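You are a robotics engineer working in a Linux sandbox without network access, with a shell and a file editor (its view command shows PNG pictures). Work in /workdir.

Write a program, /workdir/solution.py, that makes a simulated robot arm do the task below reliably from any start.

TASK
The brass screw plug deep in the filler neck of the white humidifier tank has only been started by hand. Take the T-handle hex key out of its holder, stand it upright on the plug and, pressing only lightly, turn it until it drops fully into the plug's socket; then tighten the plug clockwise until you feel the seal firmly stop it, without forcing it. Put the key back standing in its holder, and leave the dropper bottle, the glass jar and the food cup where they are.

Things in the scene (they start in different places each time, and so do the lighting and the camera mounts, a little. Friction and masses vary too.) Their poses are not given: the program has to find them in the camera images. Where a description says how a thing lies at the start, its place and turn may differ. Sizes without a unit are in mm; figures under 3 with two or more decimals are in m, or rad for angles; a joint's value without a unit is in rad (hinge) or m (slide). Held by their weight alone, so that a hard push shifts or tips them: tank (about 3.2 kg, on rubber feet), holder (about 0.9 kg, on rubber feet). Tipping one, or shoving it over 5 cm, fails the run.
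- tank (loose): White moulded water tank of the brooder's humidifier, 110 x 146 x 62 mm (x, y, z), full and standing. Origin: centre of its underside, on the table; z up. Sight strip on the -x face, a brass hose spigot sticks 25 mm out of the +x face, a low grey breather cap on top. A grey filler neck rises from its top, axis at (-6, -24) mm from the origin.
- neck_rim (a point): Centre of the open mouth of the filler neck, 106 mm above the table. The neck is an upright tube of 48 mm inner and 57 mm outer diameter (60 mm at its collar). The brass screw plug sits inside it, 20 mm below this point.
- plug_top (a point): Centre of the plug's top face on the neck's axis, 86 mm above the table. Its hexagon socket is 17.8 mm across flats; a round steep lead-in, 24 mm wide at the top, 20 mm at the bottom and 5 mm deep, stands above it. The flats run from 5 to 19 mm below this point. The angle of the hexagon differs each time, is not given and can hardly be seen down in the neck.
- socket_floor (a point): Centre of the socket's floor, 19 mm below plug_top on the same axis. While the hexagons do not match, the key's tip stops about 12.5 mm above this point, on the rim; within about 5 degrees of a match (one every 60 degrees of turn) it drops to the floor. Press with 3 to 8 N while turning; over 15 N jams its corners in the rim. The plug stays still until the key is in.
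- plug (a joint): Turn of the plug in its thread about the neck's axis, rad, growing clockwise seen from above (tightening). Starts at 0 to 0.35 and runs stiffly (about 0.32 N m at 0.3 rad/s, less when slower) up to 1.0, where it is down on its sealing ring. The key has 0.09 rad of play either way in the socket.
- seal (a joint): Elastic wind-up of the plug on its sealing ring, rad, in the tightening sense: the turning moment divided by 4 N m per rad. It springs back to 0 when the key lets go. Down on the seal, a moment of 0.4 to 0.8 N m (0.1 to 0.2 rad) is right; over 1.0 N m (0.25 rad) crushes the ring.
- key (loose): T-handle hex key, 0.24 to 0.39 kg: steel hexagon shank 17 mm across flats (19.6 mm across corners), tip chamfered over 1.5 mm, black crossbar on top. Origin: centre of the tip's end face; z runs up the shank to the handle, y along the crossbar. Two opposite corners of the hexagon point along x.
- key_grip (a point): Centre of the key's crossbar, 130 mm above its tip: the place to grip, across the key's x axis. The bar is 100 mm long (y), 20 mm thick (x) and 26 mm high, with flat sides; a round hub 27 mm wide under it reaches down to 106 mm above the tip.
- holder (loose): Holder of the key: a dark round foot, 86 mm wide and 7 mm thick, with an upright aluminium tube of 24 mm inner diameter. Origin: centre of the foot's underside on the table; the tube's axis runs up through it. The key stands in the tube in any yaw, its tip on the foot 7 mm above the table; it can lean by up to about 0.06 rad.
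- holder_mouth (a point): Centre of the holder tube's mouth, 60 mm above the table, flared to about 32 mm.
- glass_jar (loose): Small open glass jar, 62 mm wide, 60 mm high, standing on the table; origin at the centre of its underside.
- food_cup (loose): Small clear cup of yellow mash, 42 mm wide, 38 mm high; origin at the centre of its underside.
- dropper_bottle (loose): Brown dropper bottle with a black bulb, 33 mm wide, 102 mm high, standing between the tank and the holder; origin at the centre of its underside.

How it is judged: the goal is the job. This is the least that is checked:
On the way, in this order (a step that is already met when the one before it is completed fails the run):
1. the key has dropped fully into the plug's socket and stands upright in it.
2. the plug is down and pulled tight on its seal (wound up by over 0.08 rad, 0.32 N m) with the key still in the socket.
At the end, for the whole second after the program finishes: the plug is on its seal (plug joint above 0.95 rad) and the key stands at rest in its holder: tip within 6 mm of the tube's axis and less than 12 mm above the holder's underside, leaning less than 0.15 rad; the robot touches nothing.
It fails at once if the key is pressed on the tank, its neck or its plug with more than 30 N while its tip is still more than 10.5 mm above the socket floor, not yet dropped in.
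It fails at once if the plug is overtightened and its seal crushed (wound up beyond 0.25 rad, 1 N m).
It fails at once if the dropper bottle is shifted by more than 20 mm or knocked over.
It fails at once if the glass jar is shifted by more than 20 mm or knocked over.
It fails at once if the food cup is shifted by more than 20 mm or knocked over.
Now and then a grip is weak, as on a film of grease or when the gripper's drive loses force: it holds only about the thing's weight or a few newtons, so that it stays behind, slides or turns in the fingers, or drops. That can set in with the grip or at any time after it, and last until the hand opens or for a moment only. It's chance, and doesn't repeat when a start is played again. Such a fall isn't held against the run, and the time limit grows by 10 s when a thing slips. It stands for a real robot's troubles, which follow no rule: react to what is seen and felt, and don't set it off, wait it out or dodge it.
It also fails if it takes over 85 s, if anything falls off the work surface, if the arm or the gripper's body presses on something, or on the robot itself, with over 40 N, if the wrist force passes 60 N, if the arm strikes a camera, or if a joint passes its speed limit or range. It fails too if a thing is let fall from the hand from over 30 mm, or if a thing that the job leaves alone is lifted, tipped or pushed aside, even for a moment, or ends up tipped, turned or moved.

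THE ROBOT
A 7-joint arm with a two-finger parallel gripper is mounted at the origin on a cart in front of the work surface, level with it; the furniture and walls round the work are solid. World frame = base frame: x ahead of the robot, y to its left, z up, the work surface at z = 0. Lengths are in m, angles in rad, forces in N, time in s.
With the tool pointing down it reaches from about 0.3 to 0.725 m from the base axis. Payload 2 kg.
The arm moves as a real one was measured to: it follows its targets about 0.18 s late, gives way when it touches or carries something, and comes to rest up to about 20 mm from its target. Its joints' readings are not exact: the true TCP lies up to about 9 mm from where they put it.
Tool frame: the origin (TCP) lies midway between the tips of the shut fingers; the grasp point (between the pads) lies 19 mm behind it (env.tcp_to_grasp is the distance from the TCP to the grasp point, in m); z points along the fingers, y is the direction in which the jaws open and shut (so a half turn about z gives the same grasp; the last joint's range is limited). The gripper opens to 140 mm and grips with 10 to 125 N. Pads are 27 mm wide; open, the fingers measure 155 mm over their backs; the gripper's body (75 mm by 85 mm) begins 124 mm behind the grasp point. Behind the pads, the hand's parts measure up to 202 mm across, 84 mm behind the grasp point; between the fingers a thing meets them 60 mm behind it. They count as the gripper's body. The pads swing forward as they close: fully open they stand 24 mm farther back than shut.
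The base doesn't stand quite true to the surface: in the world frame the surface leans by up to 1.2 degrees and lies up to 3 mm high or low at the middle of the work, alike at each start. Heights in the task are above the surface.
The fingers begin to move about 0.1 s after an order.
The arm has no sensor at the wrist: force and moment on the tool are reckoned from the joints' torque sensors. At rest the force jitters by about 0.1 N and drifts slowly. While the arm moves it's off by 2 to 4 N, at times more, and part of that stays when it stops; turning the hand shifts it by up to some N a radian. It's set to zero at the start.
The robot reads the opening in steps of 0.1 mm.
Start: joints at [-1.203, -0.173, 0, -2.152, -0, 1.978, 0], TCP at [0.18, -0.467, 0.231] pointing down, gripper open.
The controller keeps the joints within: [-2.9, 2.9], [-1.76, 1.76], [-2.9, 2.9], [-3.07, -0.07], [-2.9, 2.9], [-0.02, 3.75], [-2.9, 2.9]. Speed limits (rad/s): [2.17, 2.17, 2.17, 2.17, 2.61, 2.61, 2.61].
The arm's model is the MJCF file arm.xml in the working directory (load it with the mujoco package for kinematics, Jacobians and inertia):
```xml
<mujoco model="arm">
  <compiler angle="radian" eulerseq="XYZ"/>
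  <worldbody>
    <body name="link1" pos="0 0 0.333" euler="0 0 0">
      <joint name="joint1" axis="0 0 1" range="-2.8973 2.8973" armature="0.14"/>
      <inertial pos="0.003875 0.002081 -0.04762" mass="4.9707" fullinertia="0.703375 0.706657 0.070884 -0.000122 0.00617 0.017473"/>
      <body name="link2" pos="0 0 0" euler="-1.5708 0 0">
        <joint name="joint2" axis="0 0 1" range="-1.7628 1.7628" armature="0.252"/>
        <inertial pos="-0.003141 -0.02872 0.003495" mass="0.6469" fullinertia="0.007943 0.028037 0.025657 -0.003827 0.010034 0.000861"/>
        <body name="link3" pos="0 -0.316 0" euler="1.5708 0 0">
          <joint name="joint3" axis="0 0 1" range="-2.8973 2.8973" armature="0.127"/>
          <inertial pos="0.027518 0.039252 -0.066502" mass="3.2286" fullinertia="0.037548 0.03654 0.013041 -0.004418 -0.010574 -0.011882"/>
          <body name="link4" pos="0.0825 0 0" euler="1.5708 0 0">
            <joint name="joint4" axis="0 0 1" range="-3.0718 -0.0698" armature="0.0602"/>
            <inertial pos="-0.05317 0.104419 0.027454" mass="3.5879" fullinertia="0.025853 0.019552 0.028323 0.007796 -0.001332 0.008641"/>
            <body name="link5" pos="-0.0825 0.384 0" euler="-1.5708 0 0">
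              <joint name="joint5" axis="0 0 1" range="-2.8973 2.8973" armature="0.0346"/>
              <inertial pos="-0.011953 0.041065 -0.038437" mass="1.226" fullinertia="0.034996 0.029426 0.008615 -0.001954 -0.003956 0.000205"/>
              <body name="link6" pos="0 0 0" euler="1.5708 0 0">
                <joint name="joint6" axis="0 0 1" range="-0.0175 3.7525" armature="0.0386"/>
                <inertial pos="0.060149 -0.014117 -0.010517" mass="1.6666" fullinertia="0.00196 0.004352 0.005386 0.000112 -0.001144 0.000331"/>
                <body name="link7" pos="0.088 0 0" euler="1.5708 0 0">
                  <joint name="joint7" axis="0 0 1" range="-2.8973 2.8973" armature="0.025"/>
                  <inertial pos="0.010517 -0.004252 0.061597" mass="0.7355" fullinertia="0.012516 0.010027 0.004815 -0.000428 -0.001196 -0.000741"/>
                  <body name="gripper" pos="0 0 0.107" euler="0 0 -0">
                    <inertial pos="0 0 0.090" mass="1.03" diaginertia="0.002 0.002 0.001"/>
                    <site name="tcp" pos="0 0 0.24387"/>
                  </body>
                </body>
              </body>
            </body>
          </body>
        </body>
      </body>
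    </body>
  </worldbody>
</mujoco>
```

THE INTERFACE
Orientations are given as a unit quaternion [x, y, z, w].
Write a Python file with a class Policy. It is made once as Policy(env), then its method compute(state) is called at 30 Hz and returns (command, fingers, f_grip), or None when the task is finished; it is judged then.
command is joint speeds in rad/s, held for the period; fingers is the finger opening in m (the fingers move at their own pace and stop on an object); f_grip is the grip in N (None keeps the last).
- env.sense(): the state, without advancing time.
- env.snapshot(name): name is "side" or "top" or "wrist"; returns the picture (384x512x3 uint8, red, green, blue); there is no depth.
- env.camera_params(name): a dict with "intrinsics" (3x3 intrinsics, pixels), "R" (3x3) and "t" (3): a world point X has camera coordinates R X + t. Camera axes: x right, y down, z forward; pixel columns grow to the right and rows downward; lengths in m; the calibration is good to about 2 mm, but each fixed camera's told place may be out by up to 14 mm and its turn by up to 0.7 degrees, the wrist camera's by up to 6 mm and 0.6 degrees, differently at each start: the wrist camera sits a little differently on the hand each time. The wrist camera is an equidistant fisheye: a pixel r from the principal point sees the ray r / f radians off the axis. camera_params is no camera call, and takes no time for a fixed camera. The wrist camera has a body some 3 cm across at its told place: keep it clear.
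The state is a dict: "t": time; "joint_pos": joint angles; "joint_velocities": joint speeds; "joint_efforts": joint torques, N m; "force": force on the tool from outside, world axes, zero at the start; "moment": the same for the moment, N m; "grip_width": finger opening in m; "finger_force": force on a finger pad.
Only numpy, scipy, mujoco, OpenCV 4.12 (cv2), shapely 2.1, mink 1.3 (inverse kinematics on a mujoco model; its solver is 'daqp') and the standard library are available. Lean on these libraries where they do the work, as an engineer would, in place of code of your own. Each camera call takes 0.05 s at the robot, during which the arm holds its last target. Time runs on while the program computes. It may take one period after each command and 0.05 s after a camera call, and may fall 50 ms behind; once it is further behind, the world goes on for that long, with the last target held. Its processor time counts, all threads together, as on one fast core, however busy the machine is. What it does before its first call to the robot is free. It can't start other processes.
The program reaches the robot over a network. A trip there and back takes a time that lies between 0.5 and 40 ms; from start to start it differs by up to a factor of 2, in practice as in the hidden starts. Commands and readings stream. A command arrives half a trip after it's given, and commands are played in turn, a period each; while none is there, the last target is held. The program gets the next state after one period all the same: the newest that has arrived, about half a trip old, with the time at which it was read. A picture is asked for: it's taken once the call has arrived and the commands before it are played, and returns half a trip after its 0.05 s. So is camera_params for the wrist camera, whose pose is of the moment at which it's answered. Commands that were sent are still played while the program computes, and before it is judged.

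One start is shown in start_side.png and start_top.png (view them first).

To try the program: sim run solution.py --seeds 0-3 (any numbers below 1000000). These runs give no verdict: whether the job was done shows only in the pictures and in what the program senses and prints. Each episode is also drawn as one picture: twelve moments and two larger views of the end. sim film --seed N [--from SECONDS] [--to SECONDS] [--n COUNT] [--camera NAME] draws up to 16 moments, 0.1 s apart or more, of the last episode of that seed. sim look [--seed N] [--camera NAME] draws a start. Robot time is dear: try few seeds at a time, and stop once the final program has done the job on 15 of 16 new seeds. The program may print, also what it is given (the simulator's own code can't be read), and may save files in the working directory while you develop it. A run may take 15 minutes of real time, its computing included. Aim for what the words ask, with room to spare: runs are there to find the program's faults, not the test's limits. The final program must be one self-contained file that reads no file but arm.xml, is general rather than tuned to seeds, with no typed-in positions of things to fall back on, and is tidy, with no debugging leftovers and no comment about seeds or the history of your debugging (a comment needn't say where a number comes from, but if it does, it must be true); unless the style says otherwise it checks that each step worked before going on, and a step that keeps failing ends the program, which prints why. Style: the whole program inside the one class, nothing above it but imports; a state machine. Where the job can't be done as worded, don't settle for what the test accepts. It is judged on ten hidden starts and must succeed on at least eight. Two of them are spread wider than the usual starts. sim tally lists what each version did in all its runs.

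View /workdir/start_side.png

View /workdir/start_top.png

```bash
cd /workdir; ls -la; sim --help; sim run --help; sim look --help; sim film --help; nproc; python -V
```

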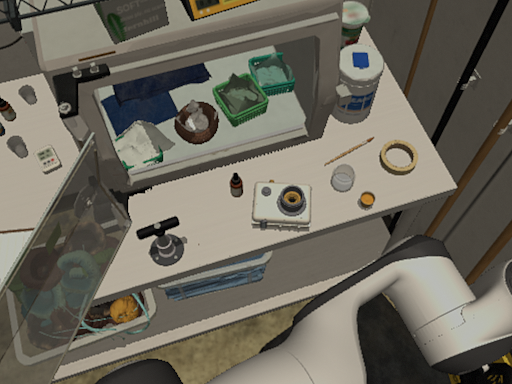

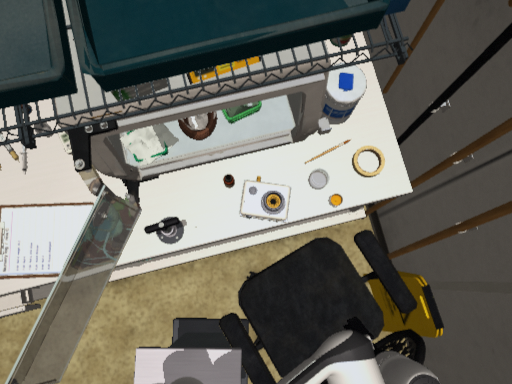

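```text
total 576
drwxr-xr-x  3 agent agent   4096 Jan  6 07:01 .
drwxr-xr-x 23 root  root    4096 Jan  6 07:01 ..
-rw-r--r--  1 agent agent   2534 Jan  1  1970 arm.xml
drwxr-xr-x  2 agent agent   4096 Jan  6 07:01 pics
-rw-r--r--  1 agent agent 288596 Jan  1  1970 start_side.png
-rw-r--r--  1 agent agent 282107 Jan  1  1970 start_top.png
usage: sim [-h] {run,look,film,tally} ...

positional arguments:
  {run,look,film,tally}

options:
  -h, --help            show this help message and exit
usage: sim run [-h] [--seeds SEEDS] [--film] program

positional arguments:
  program

options:
  -h, --help     show this help message and exit
  --seeds SEEDS
  --film
usage: sim look [-h] [--seed SEED] [--camera CAMERA]

options:
  -h, --help       show this help message and exit
  --seed SEED
  --camera CAMERA
usage: sim film [-h] [--seed SEED] [--from START] [--to STOP] [--n N]
                [--camera CAMERA]

options:
  -h, --help       show this help message and exit
  --seed SEED
  --from START
  --to STOP
  --n N
  --camera CAMERA
4
Python 3.13.15
```

```bash
cd /workdir; for s in 0 1 2 3 4 5; do sim look --seed $s --camera top; sim look --seed $s --camera side; done; sim look --seed 0 --camera wrist; sim look --seed 0; ls pics; sim tally
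```

```text
picture: /workdir/pics/look_1.png
picture: /workdir/pics/look_2.png
picture: /workdir/pics/look_3.png
picture: /workdir/pics/look_4.png
picture: /workdir/pics/look_5.png
picture: /workdir/pics/look_6.png
picture: /workdir/pics/look_7.png
picture: /workdir/pics/look_8.png
picture: /workdir/pics/look_9.png
picture: /workdir/pics/look_10.png
picture: /workdir/pics/look_11.png
picture: /workdir/pics/look_12.png
picture: /workdir/pics/look_13.png
picture: /workdir/pics/look_14.png
look_1.png
look_10.png
look_11.png
look_12.png
look_13.png
look_14.png
look_2.png
look_3.png
look_4.png
look_5.png
look_6.png
look_7.png
look_8.png
look_9.png
no runs yet
```

```bash
cd /workdir; python -c "
import cv2,numpy as np
I=[cv2.imread(f'pics/look_{i}.png') for i in range(1,15)]
print([i.shape for i in I])
cv2.imwrite('m_top.png',np.vstack([np.hstack(I[0:6:2]),np.hstack(I[6:12:2])]))
cv2.imwrite('m_side.png',np.vstack([np.hstack(I[1:6:2]),np.hstack(I[7:12:2])]))
"
```

View /workdir/m_top.png

View /workdir/m_side.png

View /workdir/pics/look_13.png

View /workdir/pics/look_14.png

```text
[(384, 512, 3), (384, 512, 3), (384, 512, 3), (384, 512, 3), (384, 512, 3), (384, 512, 3), (384, 512, 3), (384, 512, 3), (384, 512, 3), (384, 512, 3), (384, 512, 3), (384, 512, 3), (384, 512, 3), (384, 512, 3)]
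```

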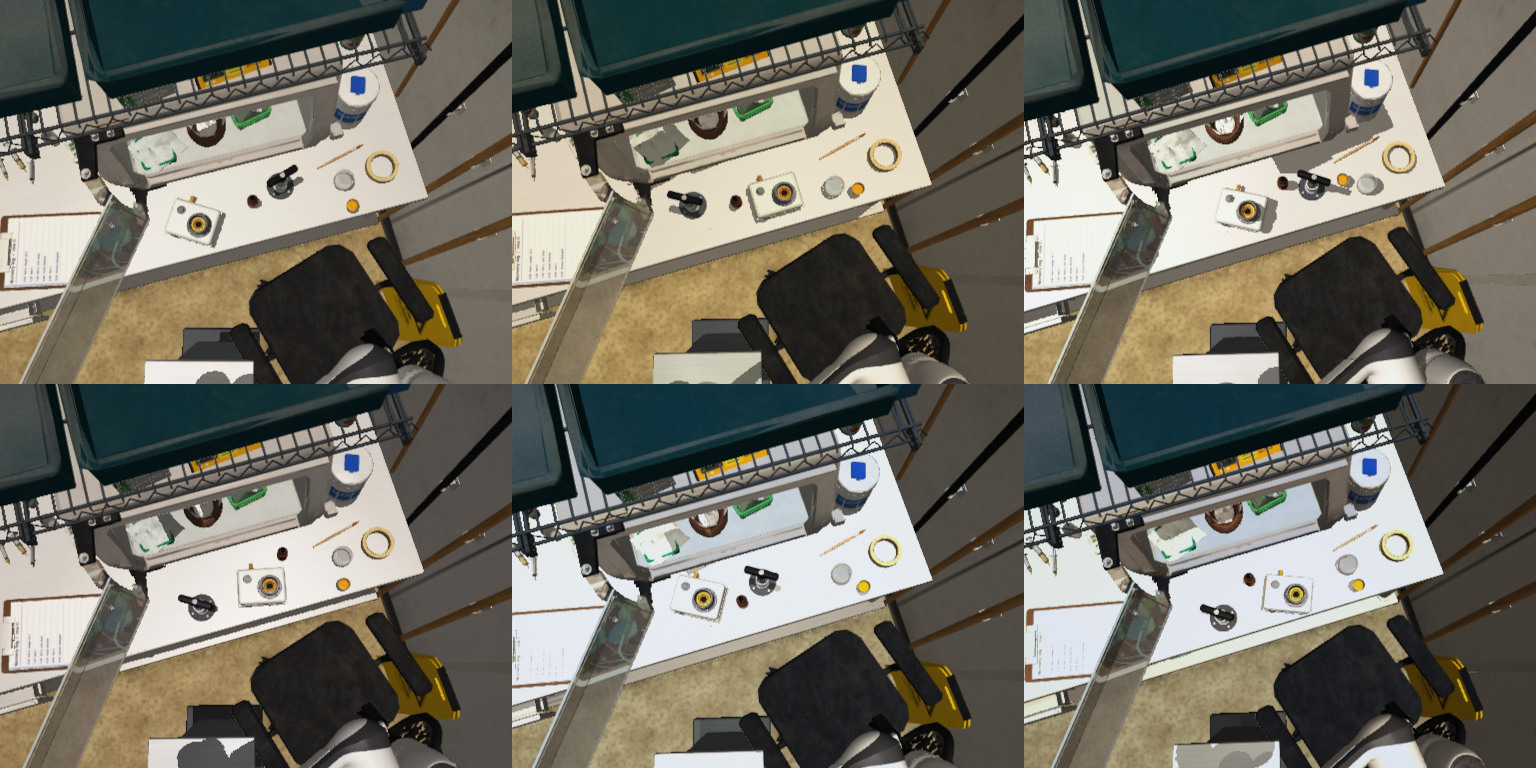

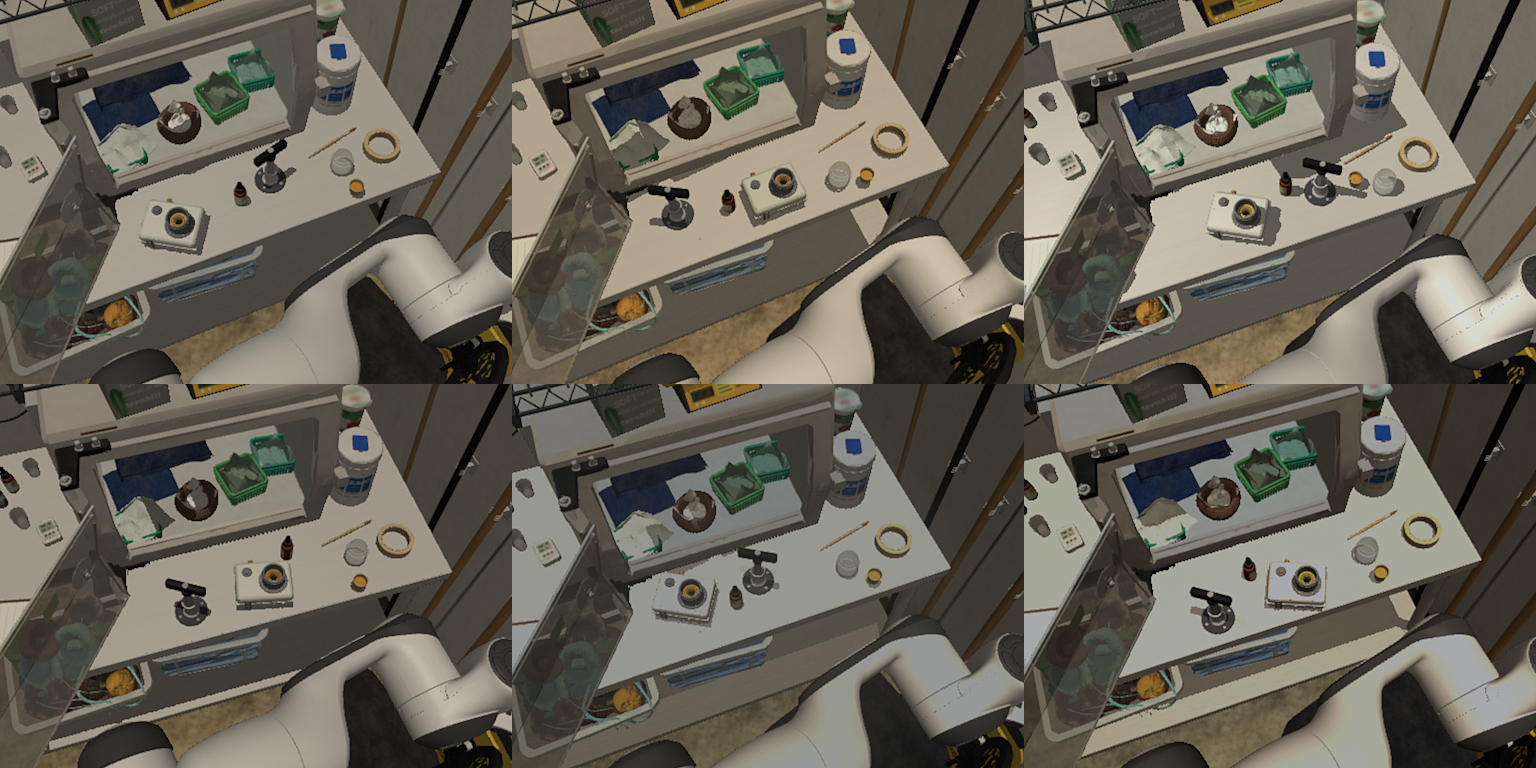

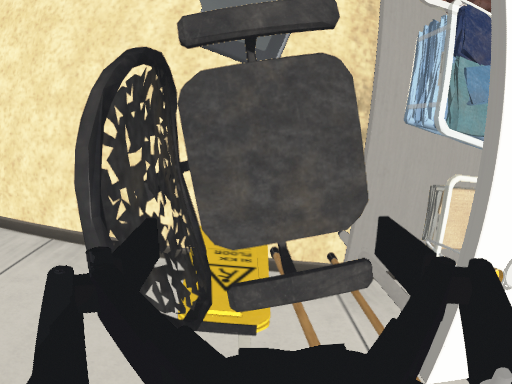

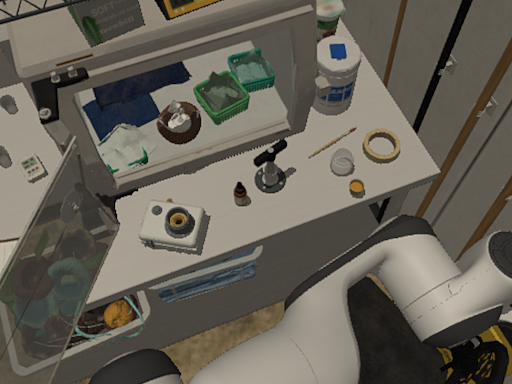

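```bash
cd /workdir; mkdir -p d; cat > probe0.py <<'E'
import numpy as np, cv2, pickle, mujoco, time, os
class Policy:
    def __init__(s, env):
        s.env=env; s.n=0
        print([a for a in dir(env) if not a.startswith('_')], env.tcp_to_grasp)
    def compute(s, st):
        np.set_printoptions(precision=4,suppress=True)
        out={'st':st}
        print(st)
        for c in ['top','side','wrist']:
            p=s.env.camera_params(c); im=s.env.snapshot(c); out[c]=(p,im)
            print(c,p, 'pos',-np.array(p['R']).T@np.array(p['t']))
        m=mujoco.MjModel.from_xml_path('arm.xml'); d=mujoco.MjData(m); d.qpos[:]=st['joint_pos']; mujoco.mj_forward(m,d)
        R=d.site_xmat[0].reshape(3,3); p=d.site_xpos[0]
        pw=out['wrist'][0]
        print('tcp',p,R); print('cam in tool', R.T@(-pw['R'].T@pw['t']-p), R.T@pw['R'].T)
        pickle.dump(out,open(f'd/p0_{len(os.listdir("d"))}.pkl','wb'))
        return None
E
sim run probe0.py --seeds 0-1; ls d pics
```

```text
seed 0: ran (1.45 s)
  peaks (forces smoothed over 0.04 s; joint_speed as a share of its limit): {'wrist_N': 0.06, 'joint_speed': 0.0}
  printed:
    ['Unreachable', 'camera_params', 'sense', 'snapshot', 'tcp_to_grasp'] 0.0188
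    {'t': 0.0, 'joint_pos': array([-1.203 , -0.1658,  0.    , -2.1509, -0.    ,  1.9785,  0.    ]), 'joint_velocities': array([-0.0013, -0.0007, -0.0009,  0.0003,  0.0008,  0.0018,  0.0002]), 'joint_efforts': array([  0.3785, -27.0723,   0.2878,  24.4164,   0.6579,   2.673 ,
            -0.0435]), 'force': array([0., 0., 0.]), 'moment': array([-0.0024, -0.0015, -0.0035]), 'finger_force': 0.0, 'grip_width': 0.140007}
    top {'intrinsics': array([[450.5301,   0.    , 260.3193],
           [  0.    , 450.5301, 195.0734],
           [  0.    ,   0.    ,   1.    ]]), 'R': array([[-0.003 , -0.9999,  0.015 ],
           [-0.9837,  0.0003, -0.1797],
           [ 0.1796, -0.0153, -0.9836]]), 't': array([-0.1764,  0.6443,  1.3047])} pos [ 0.3989 -0.1567  1.4018]
    side {'intrinsics': array([[530.634 ,   0.    , 261.8793],
           [  0.    , 530.634 , 181.0365],
           [  0.    ,   0.    ,   1.    ]]), 'R': array([[-0.1173, -0.9931,  0.001 ],
           [-0.8755,  0.1029, -0.4722],
           [ 0.4688, -0.0563, -0.8815]]), 't': array([-0.1293,  0.5972,  1.1089])} pos [-0.0122 -0.1275  1.2596]
    wrist {'intrinsics': array([[340.1216,   0.    , 251.6593],
           [  0.    , 340.1216, 189.6381],
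           [  0.    ,   0.    ,   1.    ]]), 'R': array([[ 0.9331,  0.3595, -0.0007],
           [ 0.3522, -0.9136,  0.2035],
           [ 0.0725, -0.1901, -0.9791]]), 't': array([ 0.0093, -0.5126,  0.3554])} pos [ 0.1461 -0.404   0.4523]
    tcp [ 0.1796 -0.4662  0.2277] [[ 0.3595 -0.9331 -0.0024]
     [-0.9331 -0.3596  0.0063]
     [-0.0067 -0.     -1.    ]]
    cam in tool [-0.0715  0.009  -0.224 ] [[ 0.      0.9777  0.21  ]
     [-1.     -0.0001  0.0007]
     [ 0.0007 -0.21    0.9777]]
seed 1: ran (1.45 s)
  peaks (forces smoothed over 0.04 s; joint_speed as a share of its limit): {'wrist_N': 0.06, 'joint_speed': 0.0}
  printed:
    ['Unreachable', 'camera_params', 'sense', 'snapshot', 'tcp_to_grasp'] 0.0188
    {'t': 0.0, 'joint_pos': array([-1.203 , -0.1657,  0.    , -2.151 ,  0.    ,  1.9785, -0.    ]), 'joint_velocities': array([-0.0011, -0.0002,  0.0018,  0.0016,  0.001 ,  0.0007,  0.0006]), 'joint_efforts': array([  0.3813, -27.0514,   0.2979,  24.4413,   0.6766,   2.681 ,
            -0.0438]), 'force': array([0., 0., 0.]), 'moment': array([ 0.0035, -0.008 ,  0.0024]), 'finger_force': 0.0, 'grip_width': 0.140007}
    top {'intrinsics': array([[450.5301,   0.    , 260.3193],
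           [  0.    , 450.5301, 195.0734],
           [  0.    ,   0.    ,   1.    ]]), 'R': array([[-0.0187, -0.9998,  0.0116],
           [-0.9876,  0.0167, -0.1564],
           [ 0.1562, -0.0144, -0.9876]]), 't': array([-0.1734,  0.6042,  1.3109])} pos [ 0.3887 -0.1645  1.3911]
    side {'intrinsics': array([[530.634 ,   0.    , 261.8793],
           [  0.    , 530.634 , 181.0365],
           [  0.    ,   0.    ,   1.    ]]), 'R': array([[-0.1338, -0.9909,  0.0129],
           [-0.8833,  0.1133, -0.455 ],
           [ 0.4494, -0.0723, -0.8904]]), 't': array([-0.1376,  0.6031,  1.1313])} pos [ 0.0059 -0.123   1.2835]
    wrist {'intrinsics': array([[340.1216,   0.    , 251.6593],
           [  0.    , 340.1216, 189.6381],
           [  0.    ,   0.    ,   1.    ]]), 'R': array([[ 0.9331,  0.3595, -0.0007],
           [ 0.3522, -0.9136,  0.2035],
           [ 0.0725, -0.1901, -0.9791]]), 't': array([ 0.0093, -0.5126,  0.3554])} pos [ 0.1461 -0.404   0.4523]
    tcp [ 0.1796 -0.4662  0.2277] [[ 0.3596 -0.9331 -0.0024]
     [-0.9331 -0.3596  0.0063]
     [-0.0067 -0.     -1.    ]]
    cam in tool [-0.0715  0.009  -0.2241] [[ 0.      0.9777  0.21  ]
     [-1.     -0.0001  0.0007]
     [ 0.0007 -0.21    0.9777]]
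2 run
d:
p0_0.pkl
p0_1.pkl

pics:
look_1.png
look_10.png
look_11.png
look_12.png
look_13.png
look_14.png
look_2.png
look_3.png
look_4.png
look_5.png
look_6.png
look_7.png
look_8.png
look_9.png
```

```bash
cd /workdir; cat > geo.py <<'E'
import pickle,numpy as np,cv2
np.set_printoptions(precision=3,suppress=True)
o=pickle.load(open('d/p0_0.pkl','rb'))
def ray(c,u,v):
    p=o[c][0];K=p['intrinsics'];R=p['R'];d=R.T@np.linalg.solve(K,[u,v,1]);return -R.T@p['t'],d/np.linalg.norm(d)
def onz(c,u,v,z):
    a,d=ray(c,u,v);return a+d*(z-a[2])/d[2]
def tri(t,s):
    A=np.zeros((3,3));b=np.zeros(3)
    for a,d in (ray('top',*t),ray('side',*s)):
        M=np.eye(3)-np.outer(d,d);A+=M;b+=M@a
    return np.linalg.solve(A,b)
if __name__=='__main__':
    for c in ['top','side']:
        im=cv2.resize(o[c][1][:,:,::-1],None,fx=3,fy=3,interpolation=cv2.INTER_CUBIC)
        p=o[c][0]
        for x in np.arange(0.2,0.91,0.1):
            for y in np.arange(-0.6,0.61,0.1):
                q=p['intrinsics']@(p['R']@[x,y,0]+p['t']);q=(q[:2]/q[2]*3+1).astype(int)
                cv2.circle(im,tuple(q),2,(0,0,255),-1);cv2.putText(im,f'{x:.1f},{y:.1f}',tuple(q),0,0.35,(255,0,0))
        cv2.imwrite(f'g_{c}.png',im)
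E
python geo.py
```

View /workdir/g_top.png

View /workdir/g_side.png

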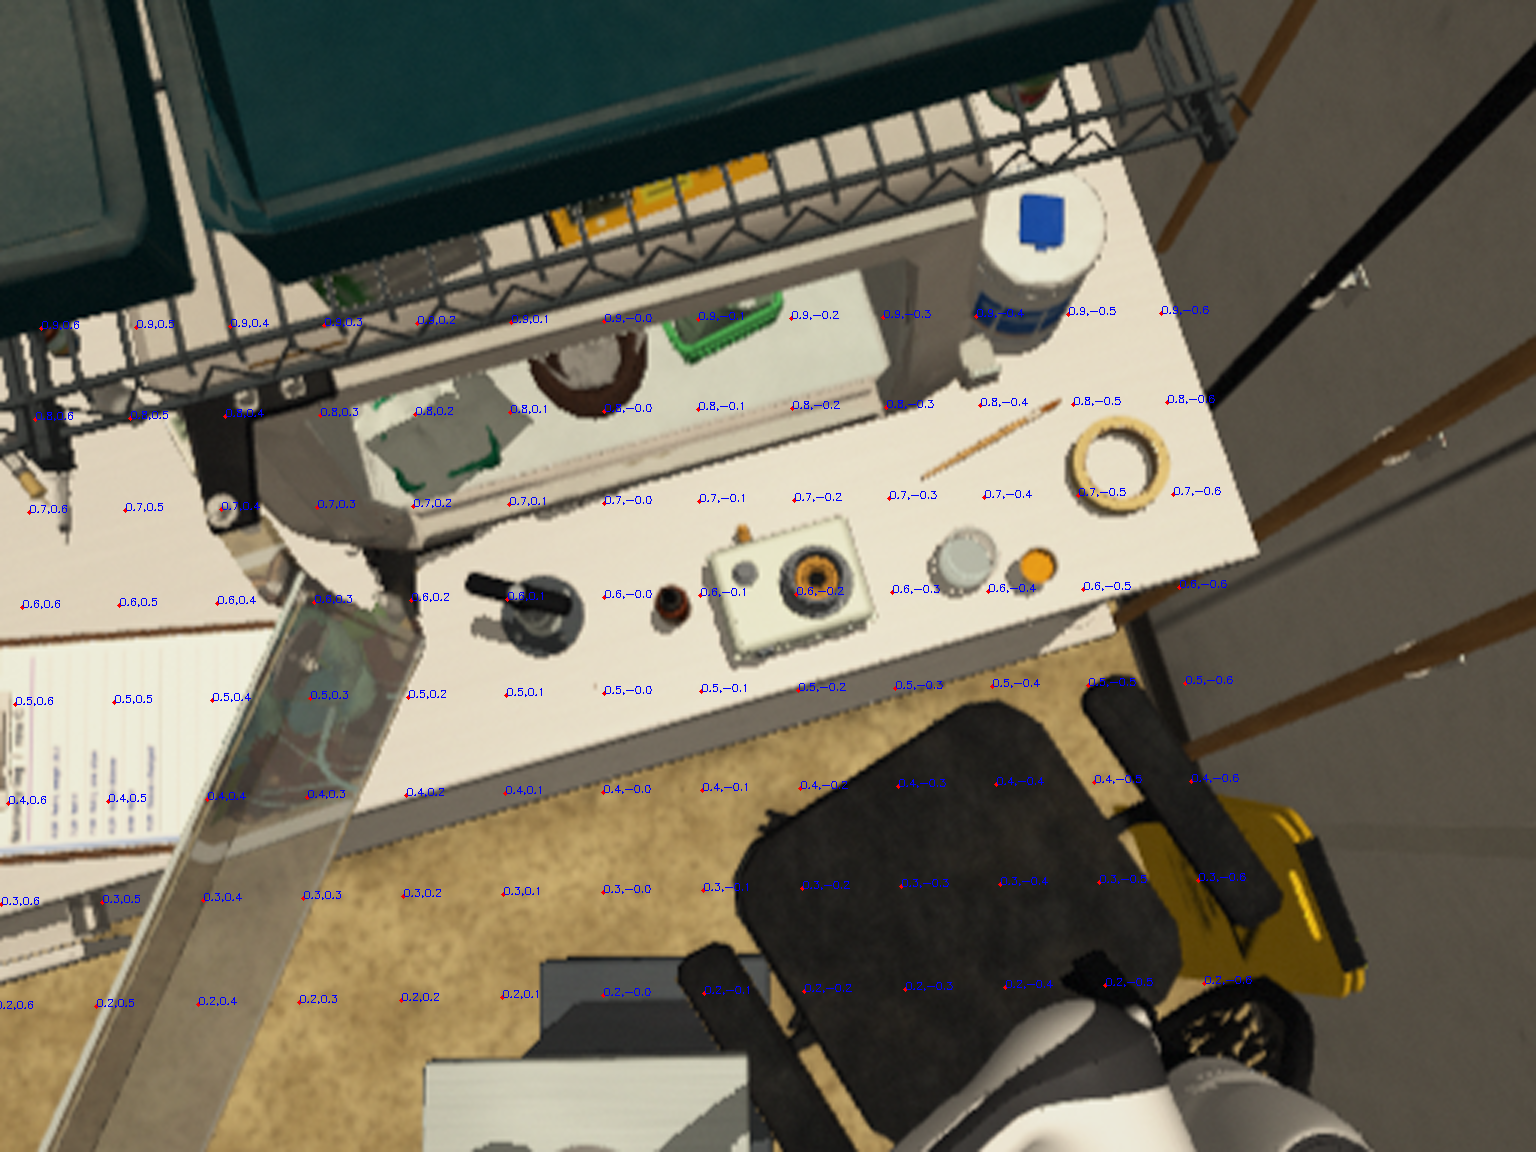

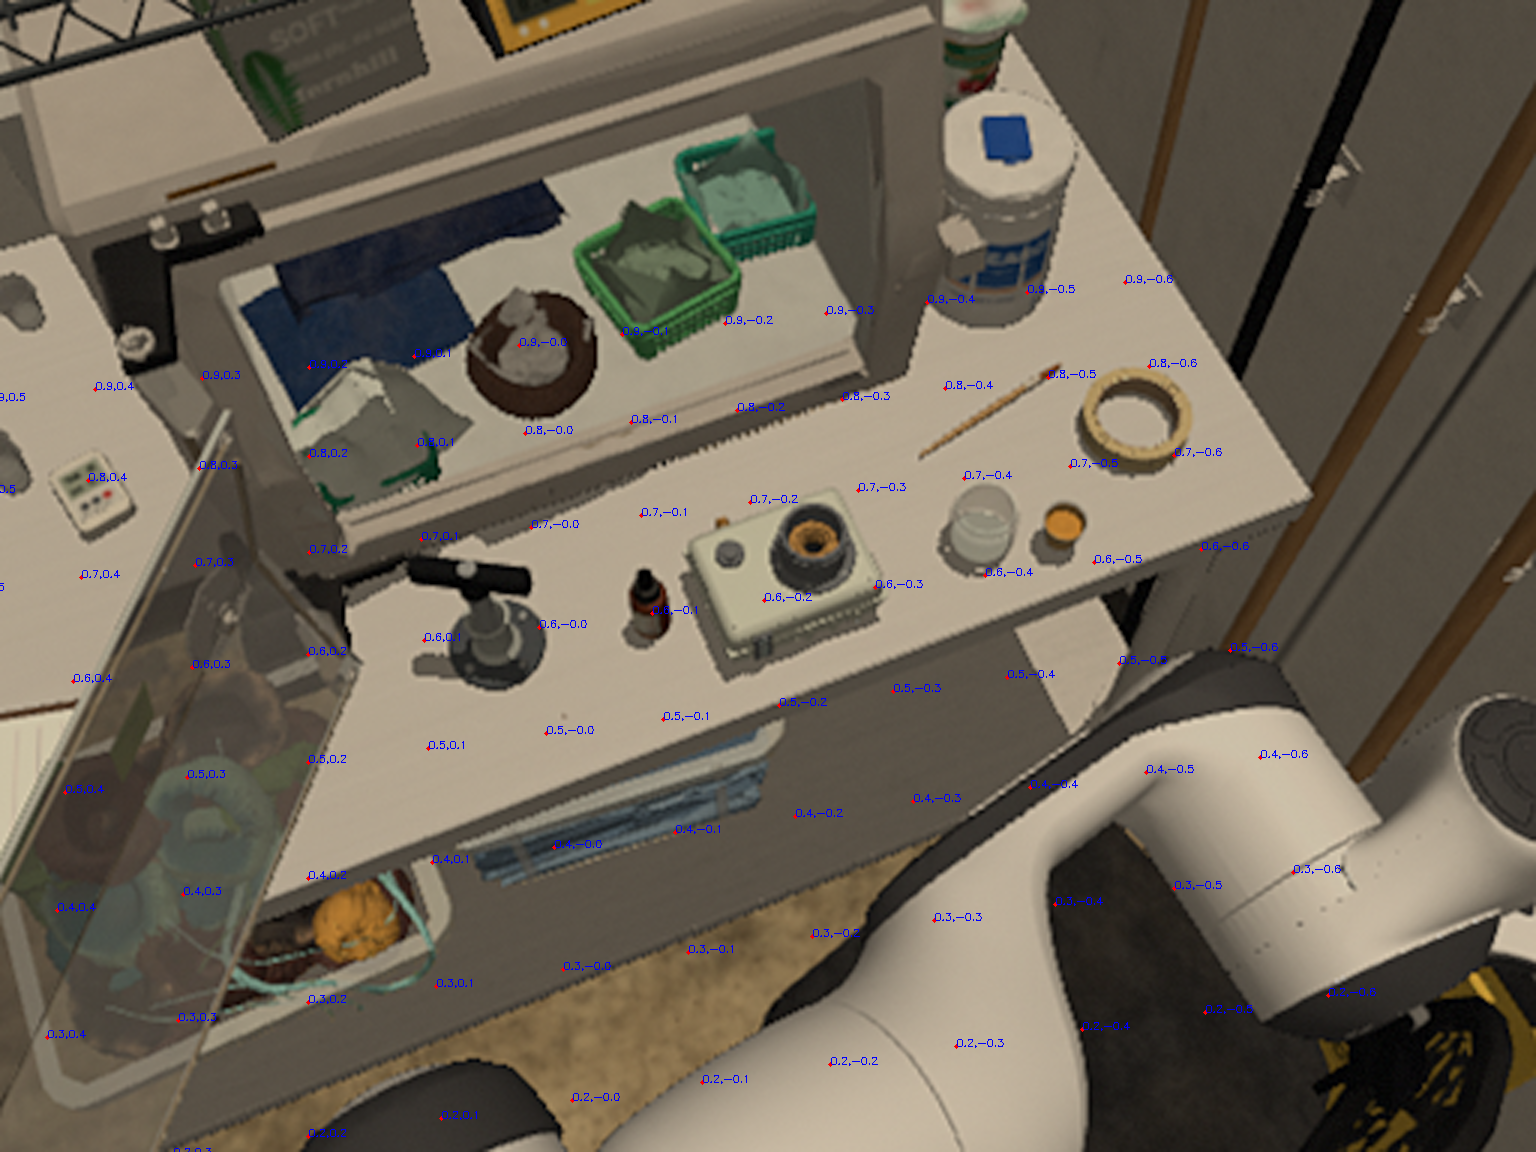

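```bash
cd /workdir; cat > t.py <<'E'
from geo import *
f=lambda a:(np.array(a)-1)/3
for n,t,s in [('plug',(817,577),(814,540)),('bar L',(470,583),(412,570)),('bar R',(570,603),(530,582)),('hinge bolt',(222,510),(135,343)),('bolt1',(245,398),(163,230)),('bolt2',(293,388),(214,214)),
 ('door top corner',(302,575),(228,410)),('door bottom corner',(422,640),(360,662)),('brooder top R',(975,200),(935,10)),('table corner',(1260,552),(1312,495)),('wipes',(1042,220),(1006,138)),('latch',(978,355),(960,232)),('yellow',(562,245),(503,55)),('yellow',(562,245),(503,55)),('opening BR',(882,412),(866,375)),('opening BL',(415,535),(345,540)),('bottle',(668,598),(645,578))]:
    print(n,tri(f(t),f(s)))
for z in (0.6,0.7,0.8,0.9): print(z,onz('top',*f((300,375)),z),onz('top',*f((1200,135)),z), onz('side',*f((100,55)),z))
print(onz('top',*f((45,1140)),0.3))
E
python t.py
```

```text
plug [ 0.596 -0.228  0.12 ]
bar L [0.589 0.092 0.162]
bar R [0.57  0.001 0.156]
hinge bolt [0.587 0.187 0.497]
bolt1 [0.661 0.171 0.507]
bolt2 [0.667 0.139 0.51 ]
door top corner [0.545 0.138 0.479]
door bottom corner [0.545 0.148 0.1  ]
brooder top R [ 0.81  -0.333  0.477]
table corner [ 0.629 -0.689  0.029]
wipes [ 0.907 -0.437  0.224]
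latch [ 0.753 -0.36   0.303]
yellow [ 0.76  -0.043  0.524]
yellow [ 0.76  -0.043  0.524]
opening BR [ 0.764 -0.298  0.098]
opening BL [0.642 0.152 0.127]
bottle [ 0.578 -0.087  0.124]
0.6 [0.648 0.113 0.6  ] [ 0.796 -0.444  0.6  ] [0.71  0.167 0.6  ]
0.7 [0.615 0.078 0.7  ] [ 0.745 -0.409  0.7  ] [0.607 0.124 0.7  ]
0.8 [0.583 0.043 0.8  ] [ 0.693 -0.373  0.8  ] [0.504 0.082 0.8  ]
0.9 [0.55  0.008 0.9  ] [ 0.642 -0.338  0.9  ] [0.401 0.039 0.9  ]
[0.143 0.39  0.3  ]
```

```bash
cd /workdir; for s in $(seq 6 29); do sim look --seed $s --camera top >/dev/null; sim look --seed $s --camera side >/dev/null; done; ls pics | wc -l; python -c "
import cv2,numpy as np
I=[cv2.imread(f'pics/look_{i}.png')[130:280,110:410] for i in range(15,63,2)]
cv2.imwrite('m_top.png',cv2.resize(np.vstack([np.hstack(I[k:k+4]) for k in range(0,24,4)]),None,fx=1.4,fy=1.4,interpolation=cv2.INTER_CUBIC))
"
```

View /workdir/m_top.png

```text
62
```

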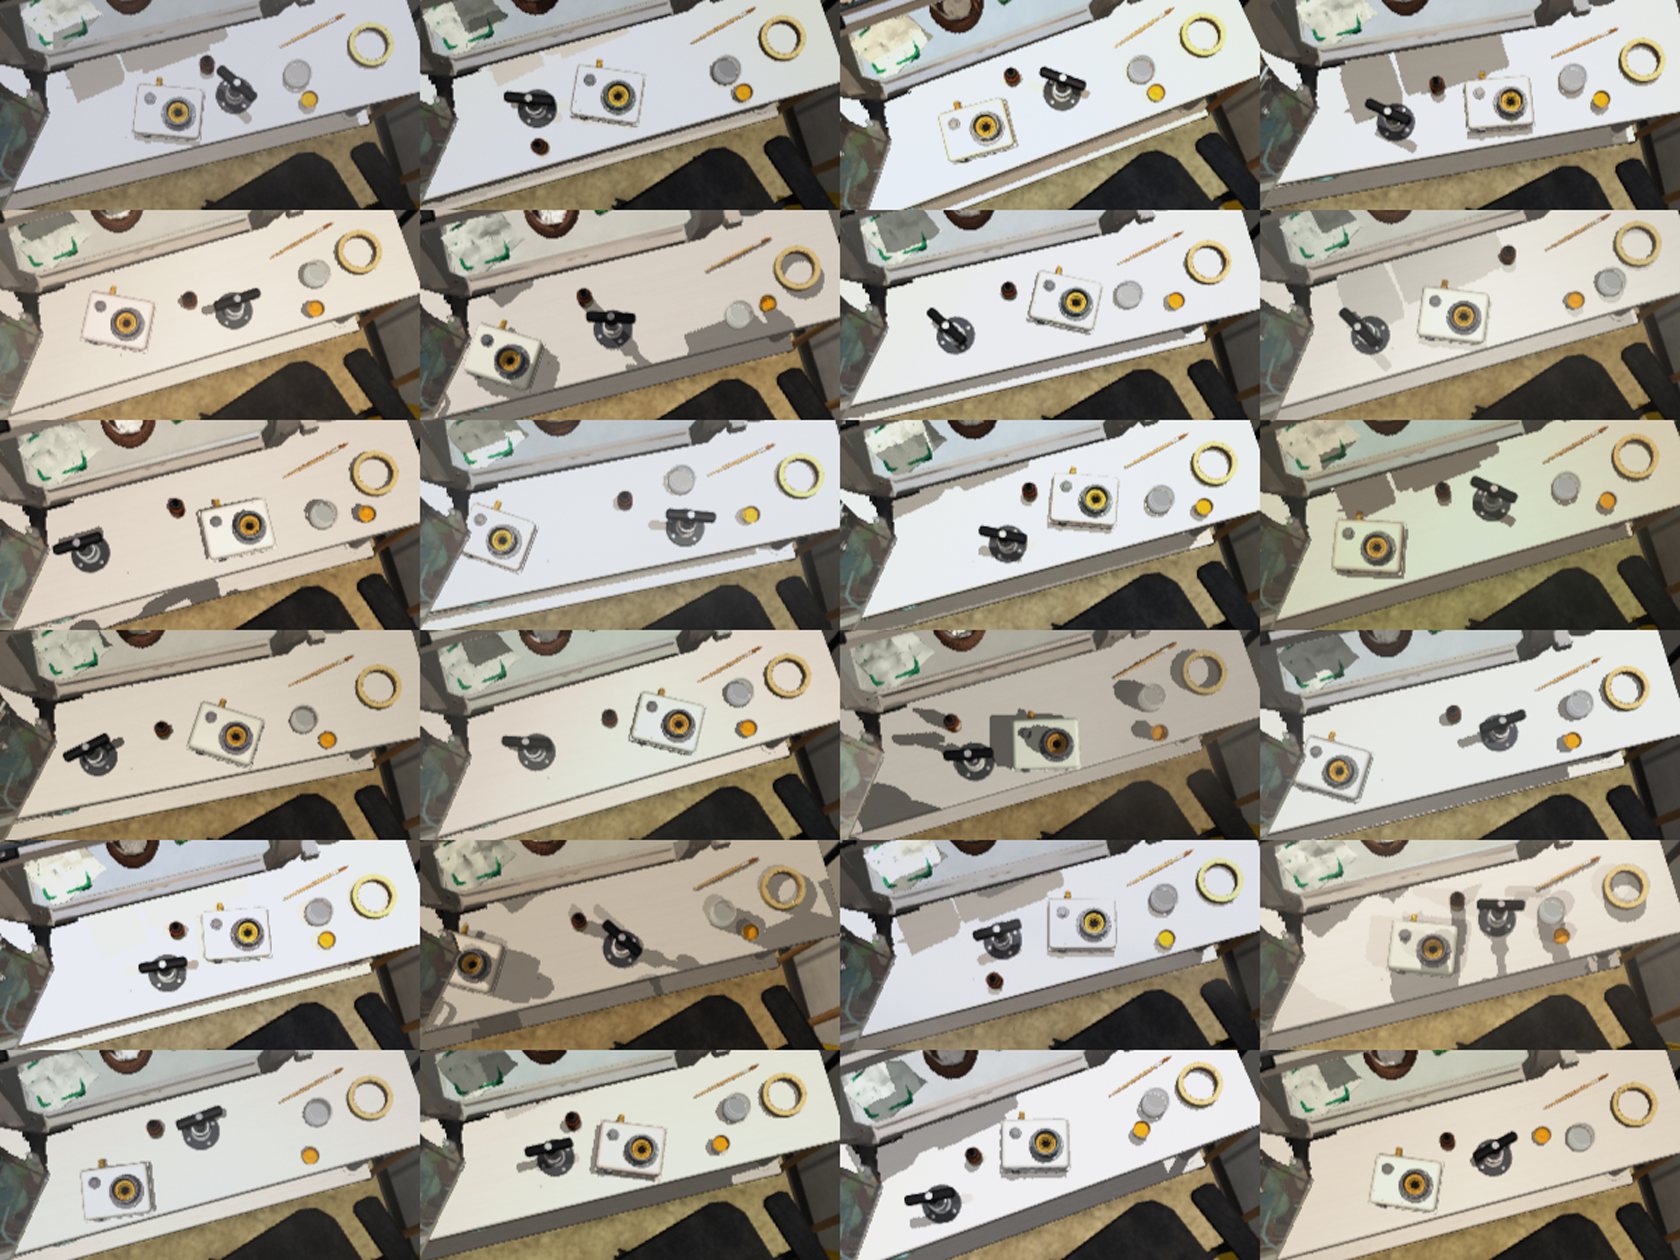

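```bash
cd /workdir; cat > coarse.py <<'E'
import numpy as np,cv2,pickle,time
STEP=0.0025
def plan(img,cam,z):
    xs=np.arange(0.25,0.80,STEP);ys=np.arange(-0.6,0.6,STEP)
    X,Y=np.meshgrid(xs,ys,indexing='ij')
    P=np.stack([X,Y,np.full_like(X,z)],-1)@cam['R'].T+cam['t']
    uv=P@cam['intrinsics'].T; uv=(uv[...,:2]/uv[...,2:]).astype(np.float32)
    return cv2.remap(img,uv,None,cv2.INTER_LINEAR,borderMode=cv2.BORDER_REPLICATE).astype(np.float32)+8,X,Y
g=np.arange(-26,27)*STEP; GX,GY=np.meshgrid(g,g,indexing='ij'); GR=np.hypot(GX,GY)
def mean(im,mask): return cv2.filter2D(im,-1,(mask/mask.sum()).astype(np.float32))
def ring(im,a,b): return mean(im,(GR>=a)&(GR<=b))
def find(img,cam):
    v,X,Y=plan(img,cam,0.095)
    reach=(np.hypot(X,Y)>0.3)&(np.hypot(X,Y)<0.76)
    L=np.log(v.mean(-1)); C=np.log(v[...,0]/v[...,2])
    brass=ring(C,.010,.018)-np.maximum(ring(C,.025,.030),ring(C,.034,.042))
    collar=ring(L,.035,.043)-ring(L,.023,.029)
    hole=ring(L,.011,.018)-ring(L,0,.006)
    S=np.clip(brass,0,None)*np.clip(collar,0,None)*np.clip(hole+0.2,0,None)*reach
    i=np.unravel_index(S.argmax(),S.shape); neck=(X[i],Y[i],S[i],(S*(np.hypot(X-X[i],Y-Y[i])>.04)).max())
    L=np.log(plan(img,cam,0.005)[0].mean(-1))
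    A=np.arctan2(GY,GX)
    foot=np.sort([mean(L,(GR>.047)&(GR<.056)&(np.cos(A-a)>.92))-mean(L,(GR>.028)&(GR<.04)&(np.cos(A-a)>.92)) for a in np.arange(8)*np.pi/4],0)[2:5].mean(0)
    foot=cv2.dilate(foot,np.ones((5,5)))
    L=np.log(plan(img,cam,0.14)[0].mean(-1))
    angs=np.arange(18)*np.pi/18;B=[]
    for a in angs:
        u=np.abs(GX*np.cos(a)+GY*np.sin(a));w=np.abs(-GX*np.sin(a)+GY*np.cos(a))
        arms=mean(L,(u>.012)&(u<.047)&(w<.007))
        B.append(np.minimum(mean(L,(u<.06)&(w>.015)&(w<.022))-arms, 2*(ring(L,0,.004)-arms)))
    B=np.array(B);S=np.clip(B.max(0),0,None)*np.clip(foot,0,None)*reach
    i=np.unravel_index(S.argmax(),S.shape); key=(X[i],Y[i],angs[B[:,i[0],i[1]].argmax()],S[i],(S*(np.hypot(X-X[i],Y-Y[i])>.06)).max())
    return np.array(neck),np.array(key)
if __name__=='__main__':
    np.set_printoptions(precision=3,suppress=True)
    cam=pickle.load(open('d/p0_0.pkl','rb'))['top'][0]
    for s,i in enumerate(list(range(1,13,2))+list(range(15,63,2))):
        t=time.process_time();r=find(cv2.imread(f'pics/look_{i}.png')[:,:,::-1].copy(),cam);print(s,*r,round(time.process_time()-t,2))
E
python coarse.py
```

```text
0 [ 0.513 -0.003  1.43   0.121] [ 0.643 -0.245  2.094  1.733  0.225] 0.42
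1 [ 0.6   -0.215  1.308  0.105] [0.585 0.065 1.396 1.837 0.262] 0.38
2 [ 0.55  -0.078  1.32   0.105] [ 0.635 -0.265  1.222  1.051  0.317] 0.46
3 [ 0.573 -0.208  1.005  0.13 ] [ 0.525 -0.     1.222  1.201  0.241] 0.36
4 [0.54  0.017 1.365 0.082] [ 0.605 -0.15   1.222  1.173  0.299] 0.36
5 [ 0.548 -0.215  1.089  0.142] [0.495 0.007 1.222 1.153 0.348] 0.39
6 [ 0.55  -0.115  0.477  0.036] [ 0.603 -0.235  0.873  0.666  0.168] 0.36
7 [ 0.585 -0.155  1.527  0.079] [0.573 0.022 1.396 1.317 0.296] 0.37
8 [ 0.523 -0.048  1.036  0.119] [ 0.61  -0.205  1.222  1.022  0.311] 0.36
9 [ 0.57  -0.265  1.253  0.113] [ 0.545 -0.018  1.047  1.088  0.254] 0.34
10 [ 0.553 -0.008  0.523  0.042] [ 0.59  -0.235  1.92   0.758  0.13 ] 0.35
11 [0.475 0.065 1.563 0.073] [ 0.555 -0.14   1.571  1.68   0.272] 0.36
12 [ 0.59  -0.235  1.615  0.115] [0.54  0.027 0.873 1.225 0.266] 0.36
13 [ 0.563 -0.168  0.551  0.038] [0.54  0.042 0.698 0.715 0.14 ] 0.37
14 [ 0.563 -0.263  1.373  0.107] [0.528 0.085 1.92  1.303 0.276] 0.35
15 [0.538 0.082 0.497 0.04 ] [ 0.575 -0.3    1.396  0.445  0.125] 0.36
16 [ 0.618 -0.278  1.366  0.114] [ 0.543 -0.085  1.396  1.488  0.259] 0.36
17 [0.523 0.012 0.578 0.037] [ 0.63  -0.23   1.222  0.761  0.146] 0.34
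18 [ 0.56  -0.235  1.309  0.091] [0.535 0.065 1.92  1.363 0.271] 0.36
19 [ 0.588 -0.283  1.152  0.087] [0.548 0.025 1.571 0.719 0.166] 0.37
20 [ 0.548 -0.193  1.195  0.049] [ 0.525 -0.015  1.571  1.284  0.247] 0.36
21 [0.495 0.087 0.482 0.1  ] [ 0.585 -0.245  1.92   0.75   0.155] 0.43
22 [ 0.59  -0.26   1.288  0.123] [ 0.52  -0.085  1.745  1.138  0.312] 0.47
23 [0.53  0.145 0.972 0.092] [ 0.575 -0.165  0.873  1.529  0.254] 0.44
24 [ 0.61  -0.273  0.789  0.092] [ 0.593 -0.075  1.92   0.897  0.232] 0.38
25 [ 0.558 -0.105  0.336  0.04 ] [ 0.638 -0.243  1.571  0.763  0.258] 0.39
26 [ 0.495 -0.005  0.759  0.046] [ 0.635 -0.16   1.92   0.795  0.247] 0.46
27 [ 0.575 -0.205  1.42   0.18 ] [ 0.578 -0.018  1.745  1.572  0.236] 0.42
28 [ 0.588 -0.173  1.246  0.08 ] [0.48  0.06  1.745 1.544 0.208] 0.37
29 [ 0.505 -0.068  1.366  0.085] [ 0.575 -0.23   2.094  1.519  0.27 ] 0.37
```

```bash
cd /workdir; cat > probe1.py <<'E'
import numpy as np, cv2, pickle, mujoco, mink, sys
sys.path.insert(0,'/workdir')
exec(open('/workdir/coarse.py').read().split("if __name__")[0])
DT=1/30
class Policy:
    def __init__(s, env):
        s.env=env; s.m=mujoco.MjModel.from_xml_path('arm.xml'); s.cfg=mink.Configuration(s.m)
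        s.qt=np.array([-1.203,-0.173,0,-2.152,0,1.978,0.]); s.log=[]; s.pics=[]; s.w=0.14; s.g=s.run()
        s.task=mink.FrameTask('tcp','site',1,1); s.post=mink.PostureTask(s.m,[0,0,.05,0,0,0,0]); s.post.set_target(s.qt)
        s.p=np.array([0.18,-0.467,0.231]); s.yaw=-1.203
    def ik(s,p,yaw):
        c,n=np.cos(yaw),np.sin(yaw); R=np.array([[c,n,0],[n,-c,0],[0,0,-1]])
        s.task.set_target(mink.SE3.from_rotation_and_translation(mink.SO3.from_matrix(R),p)); s.cfg.update(s.qt)
        for _ in range(2): s.cfg.integrate_inplace(mink.solve_ik(s.cfg,[s.task,s.post],1,'daqp',1e-8),1)
        return s.cfg.q.copy()
    def move(s,p,yaw,T,lin=False):
        p0,y0=s.p.copy(),s.yaw;n=int(T/DT)
        for i in range(1,n+1):
            u=i/n; u=u if lin else u**3*(10-15*u+6*u*u)
            s.p=p0+(p-p0)*u; s.yaw=y0+(yaw-y0)*u; yield s.ik(s.p,s.yaw)
    def hold(s,T):
        for i in range(int(T/DT)): yield s.qt
    def pic(s):
        s.pics.append((s.env.snapshot('wrist'),s.env.camera_params('wrist'),s.env.sense()))
    def run(s):
        cam=s.env.camera_params('top'); neck,key=find(s.env.snapshot('top'),cam); print(neck,key)
        P=np.array([*neck[:2],0.205])
        yield from s.move(P-[.06,0,-.02],0,3); yield from s.hold(.7); s.pic()
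        yield from s.move(P,0,1); yield from s.hold(.7); s.pic()
        for y in (-0.9,0.4,1.3):
            yield from s.move(P,y,1.5); yield from s.hold(.6); s.pic()
        for d in ([-.02,0,0],[0,0,0],[0,.02,0],[0,0,0],[0,0,-.03],[0,0,0]):
            yield from s.move(P+d,1.3,1.5,True); yield from s.hold(.4)
        s.w=0.06
        yield from s.move(P-[0,0,.05],1.3,1); yield from s.hold(.6); s.pic()
        yield from s.move(P,1.3,1)
        K=np.array([*key[:2],0.205])
        yield from s.move(K,0.3,2); yield from s.hold(.7); s.pic()
        yield from s.move(K,key[2],1.5); yield from s.hold(.7); s.pic()
        yield from s.move(K-[0,0,.025],key[2],1); yield from s.hold(.7); s.pic()
        s.side=s.env.snapshot('side')
    def compute(s, st):
        s.st=st
        q=next(s.g,None)
        if q is None:
            pickle.dump((s.log,s.pics,s.side),open('d/p1.pkl','wb')); return None
        v=(q-s.qt)/DT; s.log.append(dict(st,qt=s.qt.copy())); s.qt=q.copy()
        return v,s.w,40
E
sim run probe1.py --seeds 1; python -c "
import pickle,cv2,numpy as np
l,p,s=pickle.load(open('d/p1.pkl','rb'))
I=[x[0][:,:,::-1] for x in p]
cv2.imwrite('m.png',np.vstack([np.hstack(I[k:k+3]) for k in (0,3,6)]))"; python -c "import matplotlib"
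```

View /workdir/m.png

```text
seed 1: ran (34.49 s, 0.33 s of it while the program computed)
  peaks (forces smoothed over 0.04 s; joint_speed as a share of its limit): {'wrist_N': 1.09, 'joint_speed': 0.6}
  printed:
    [ 0.6        -0.215       1.30810857  0.10542054] [0.585      0.065      1.3962634  1.83657801 0.26238424]
seed 1 drawn, picture: /workdir/pics/film_3_1.png
1 run
Traceback (most recent call last):
  File "<string>", line 1, in <module>
    import matplotlib
ModuleNotFoundError: No module named 'matplotlib'
```

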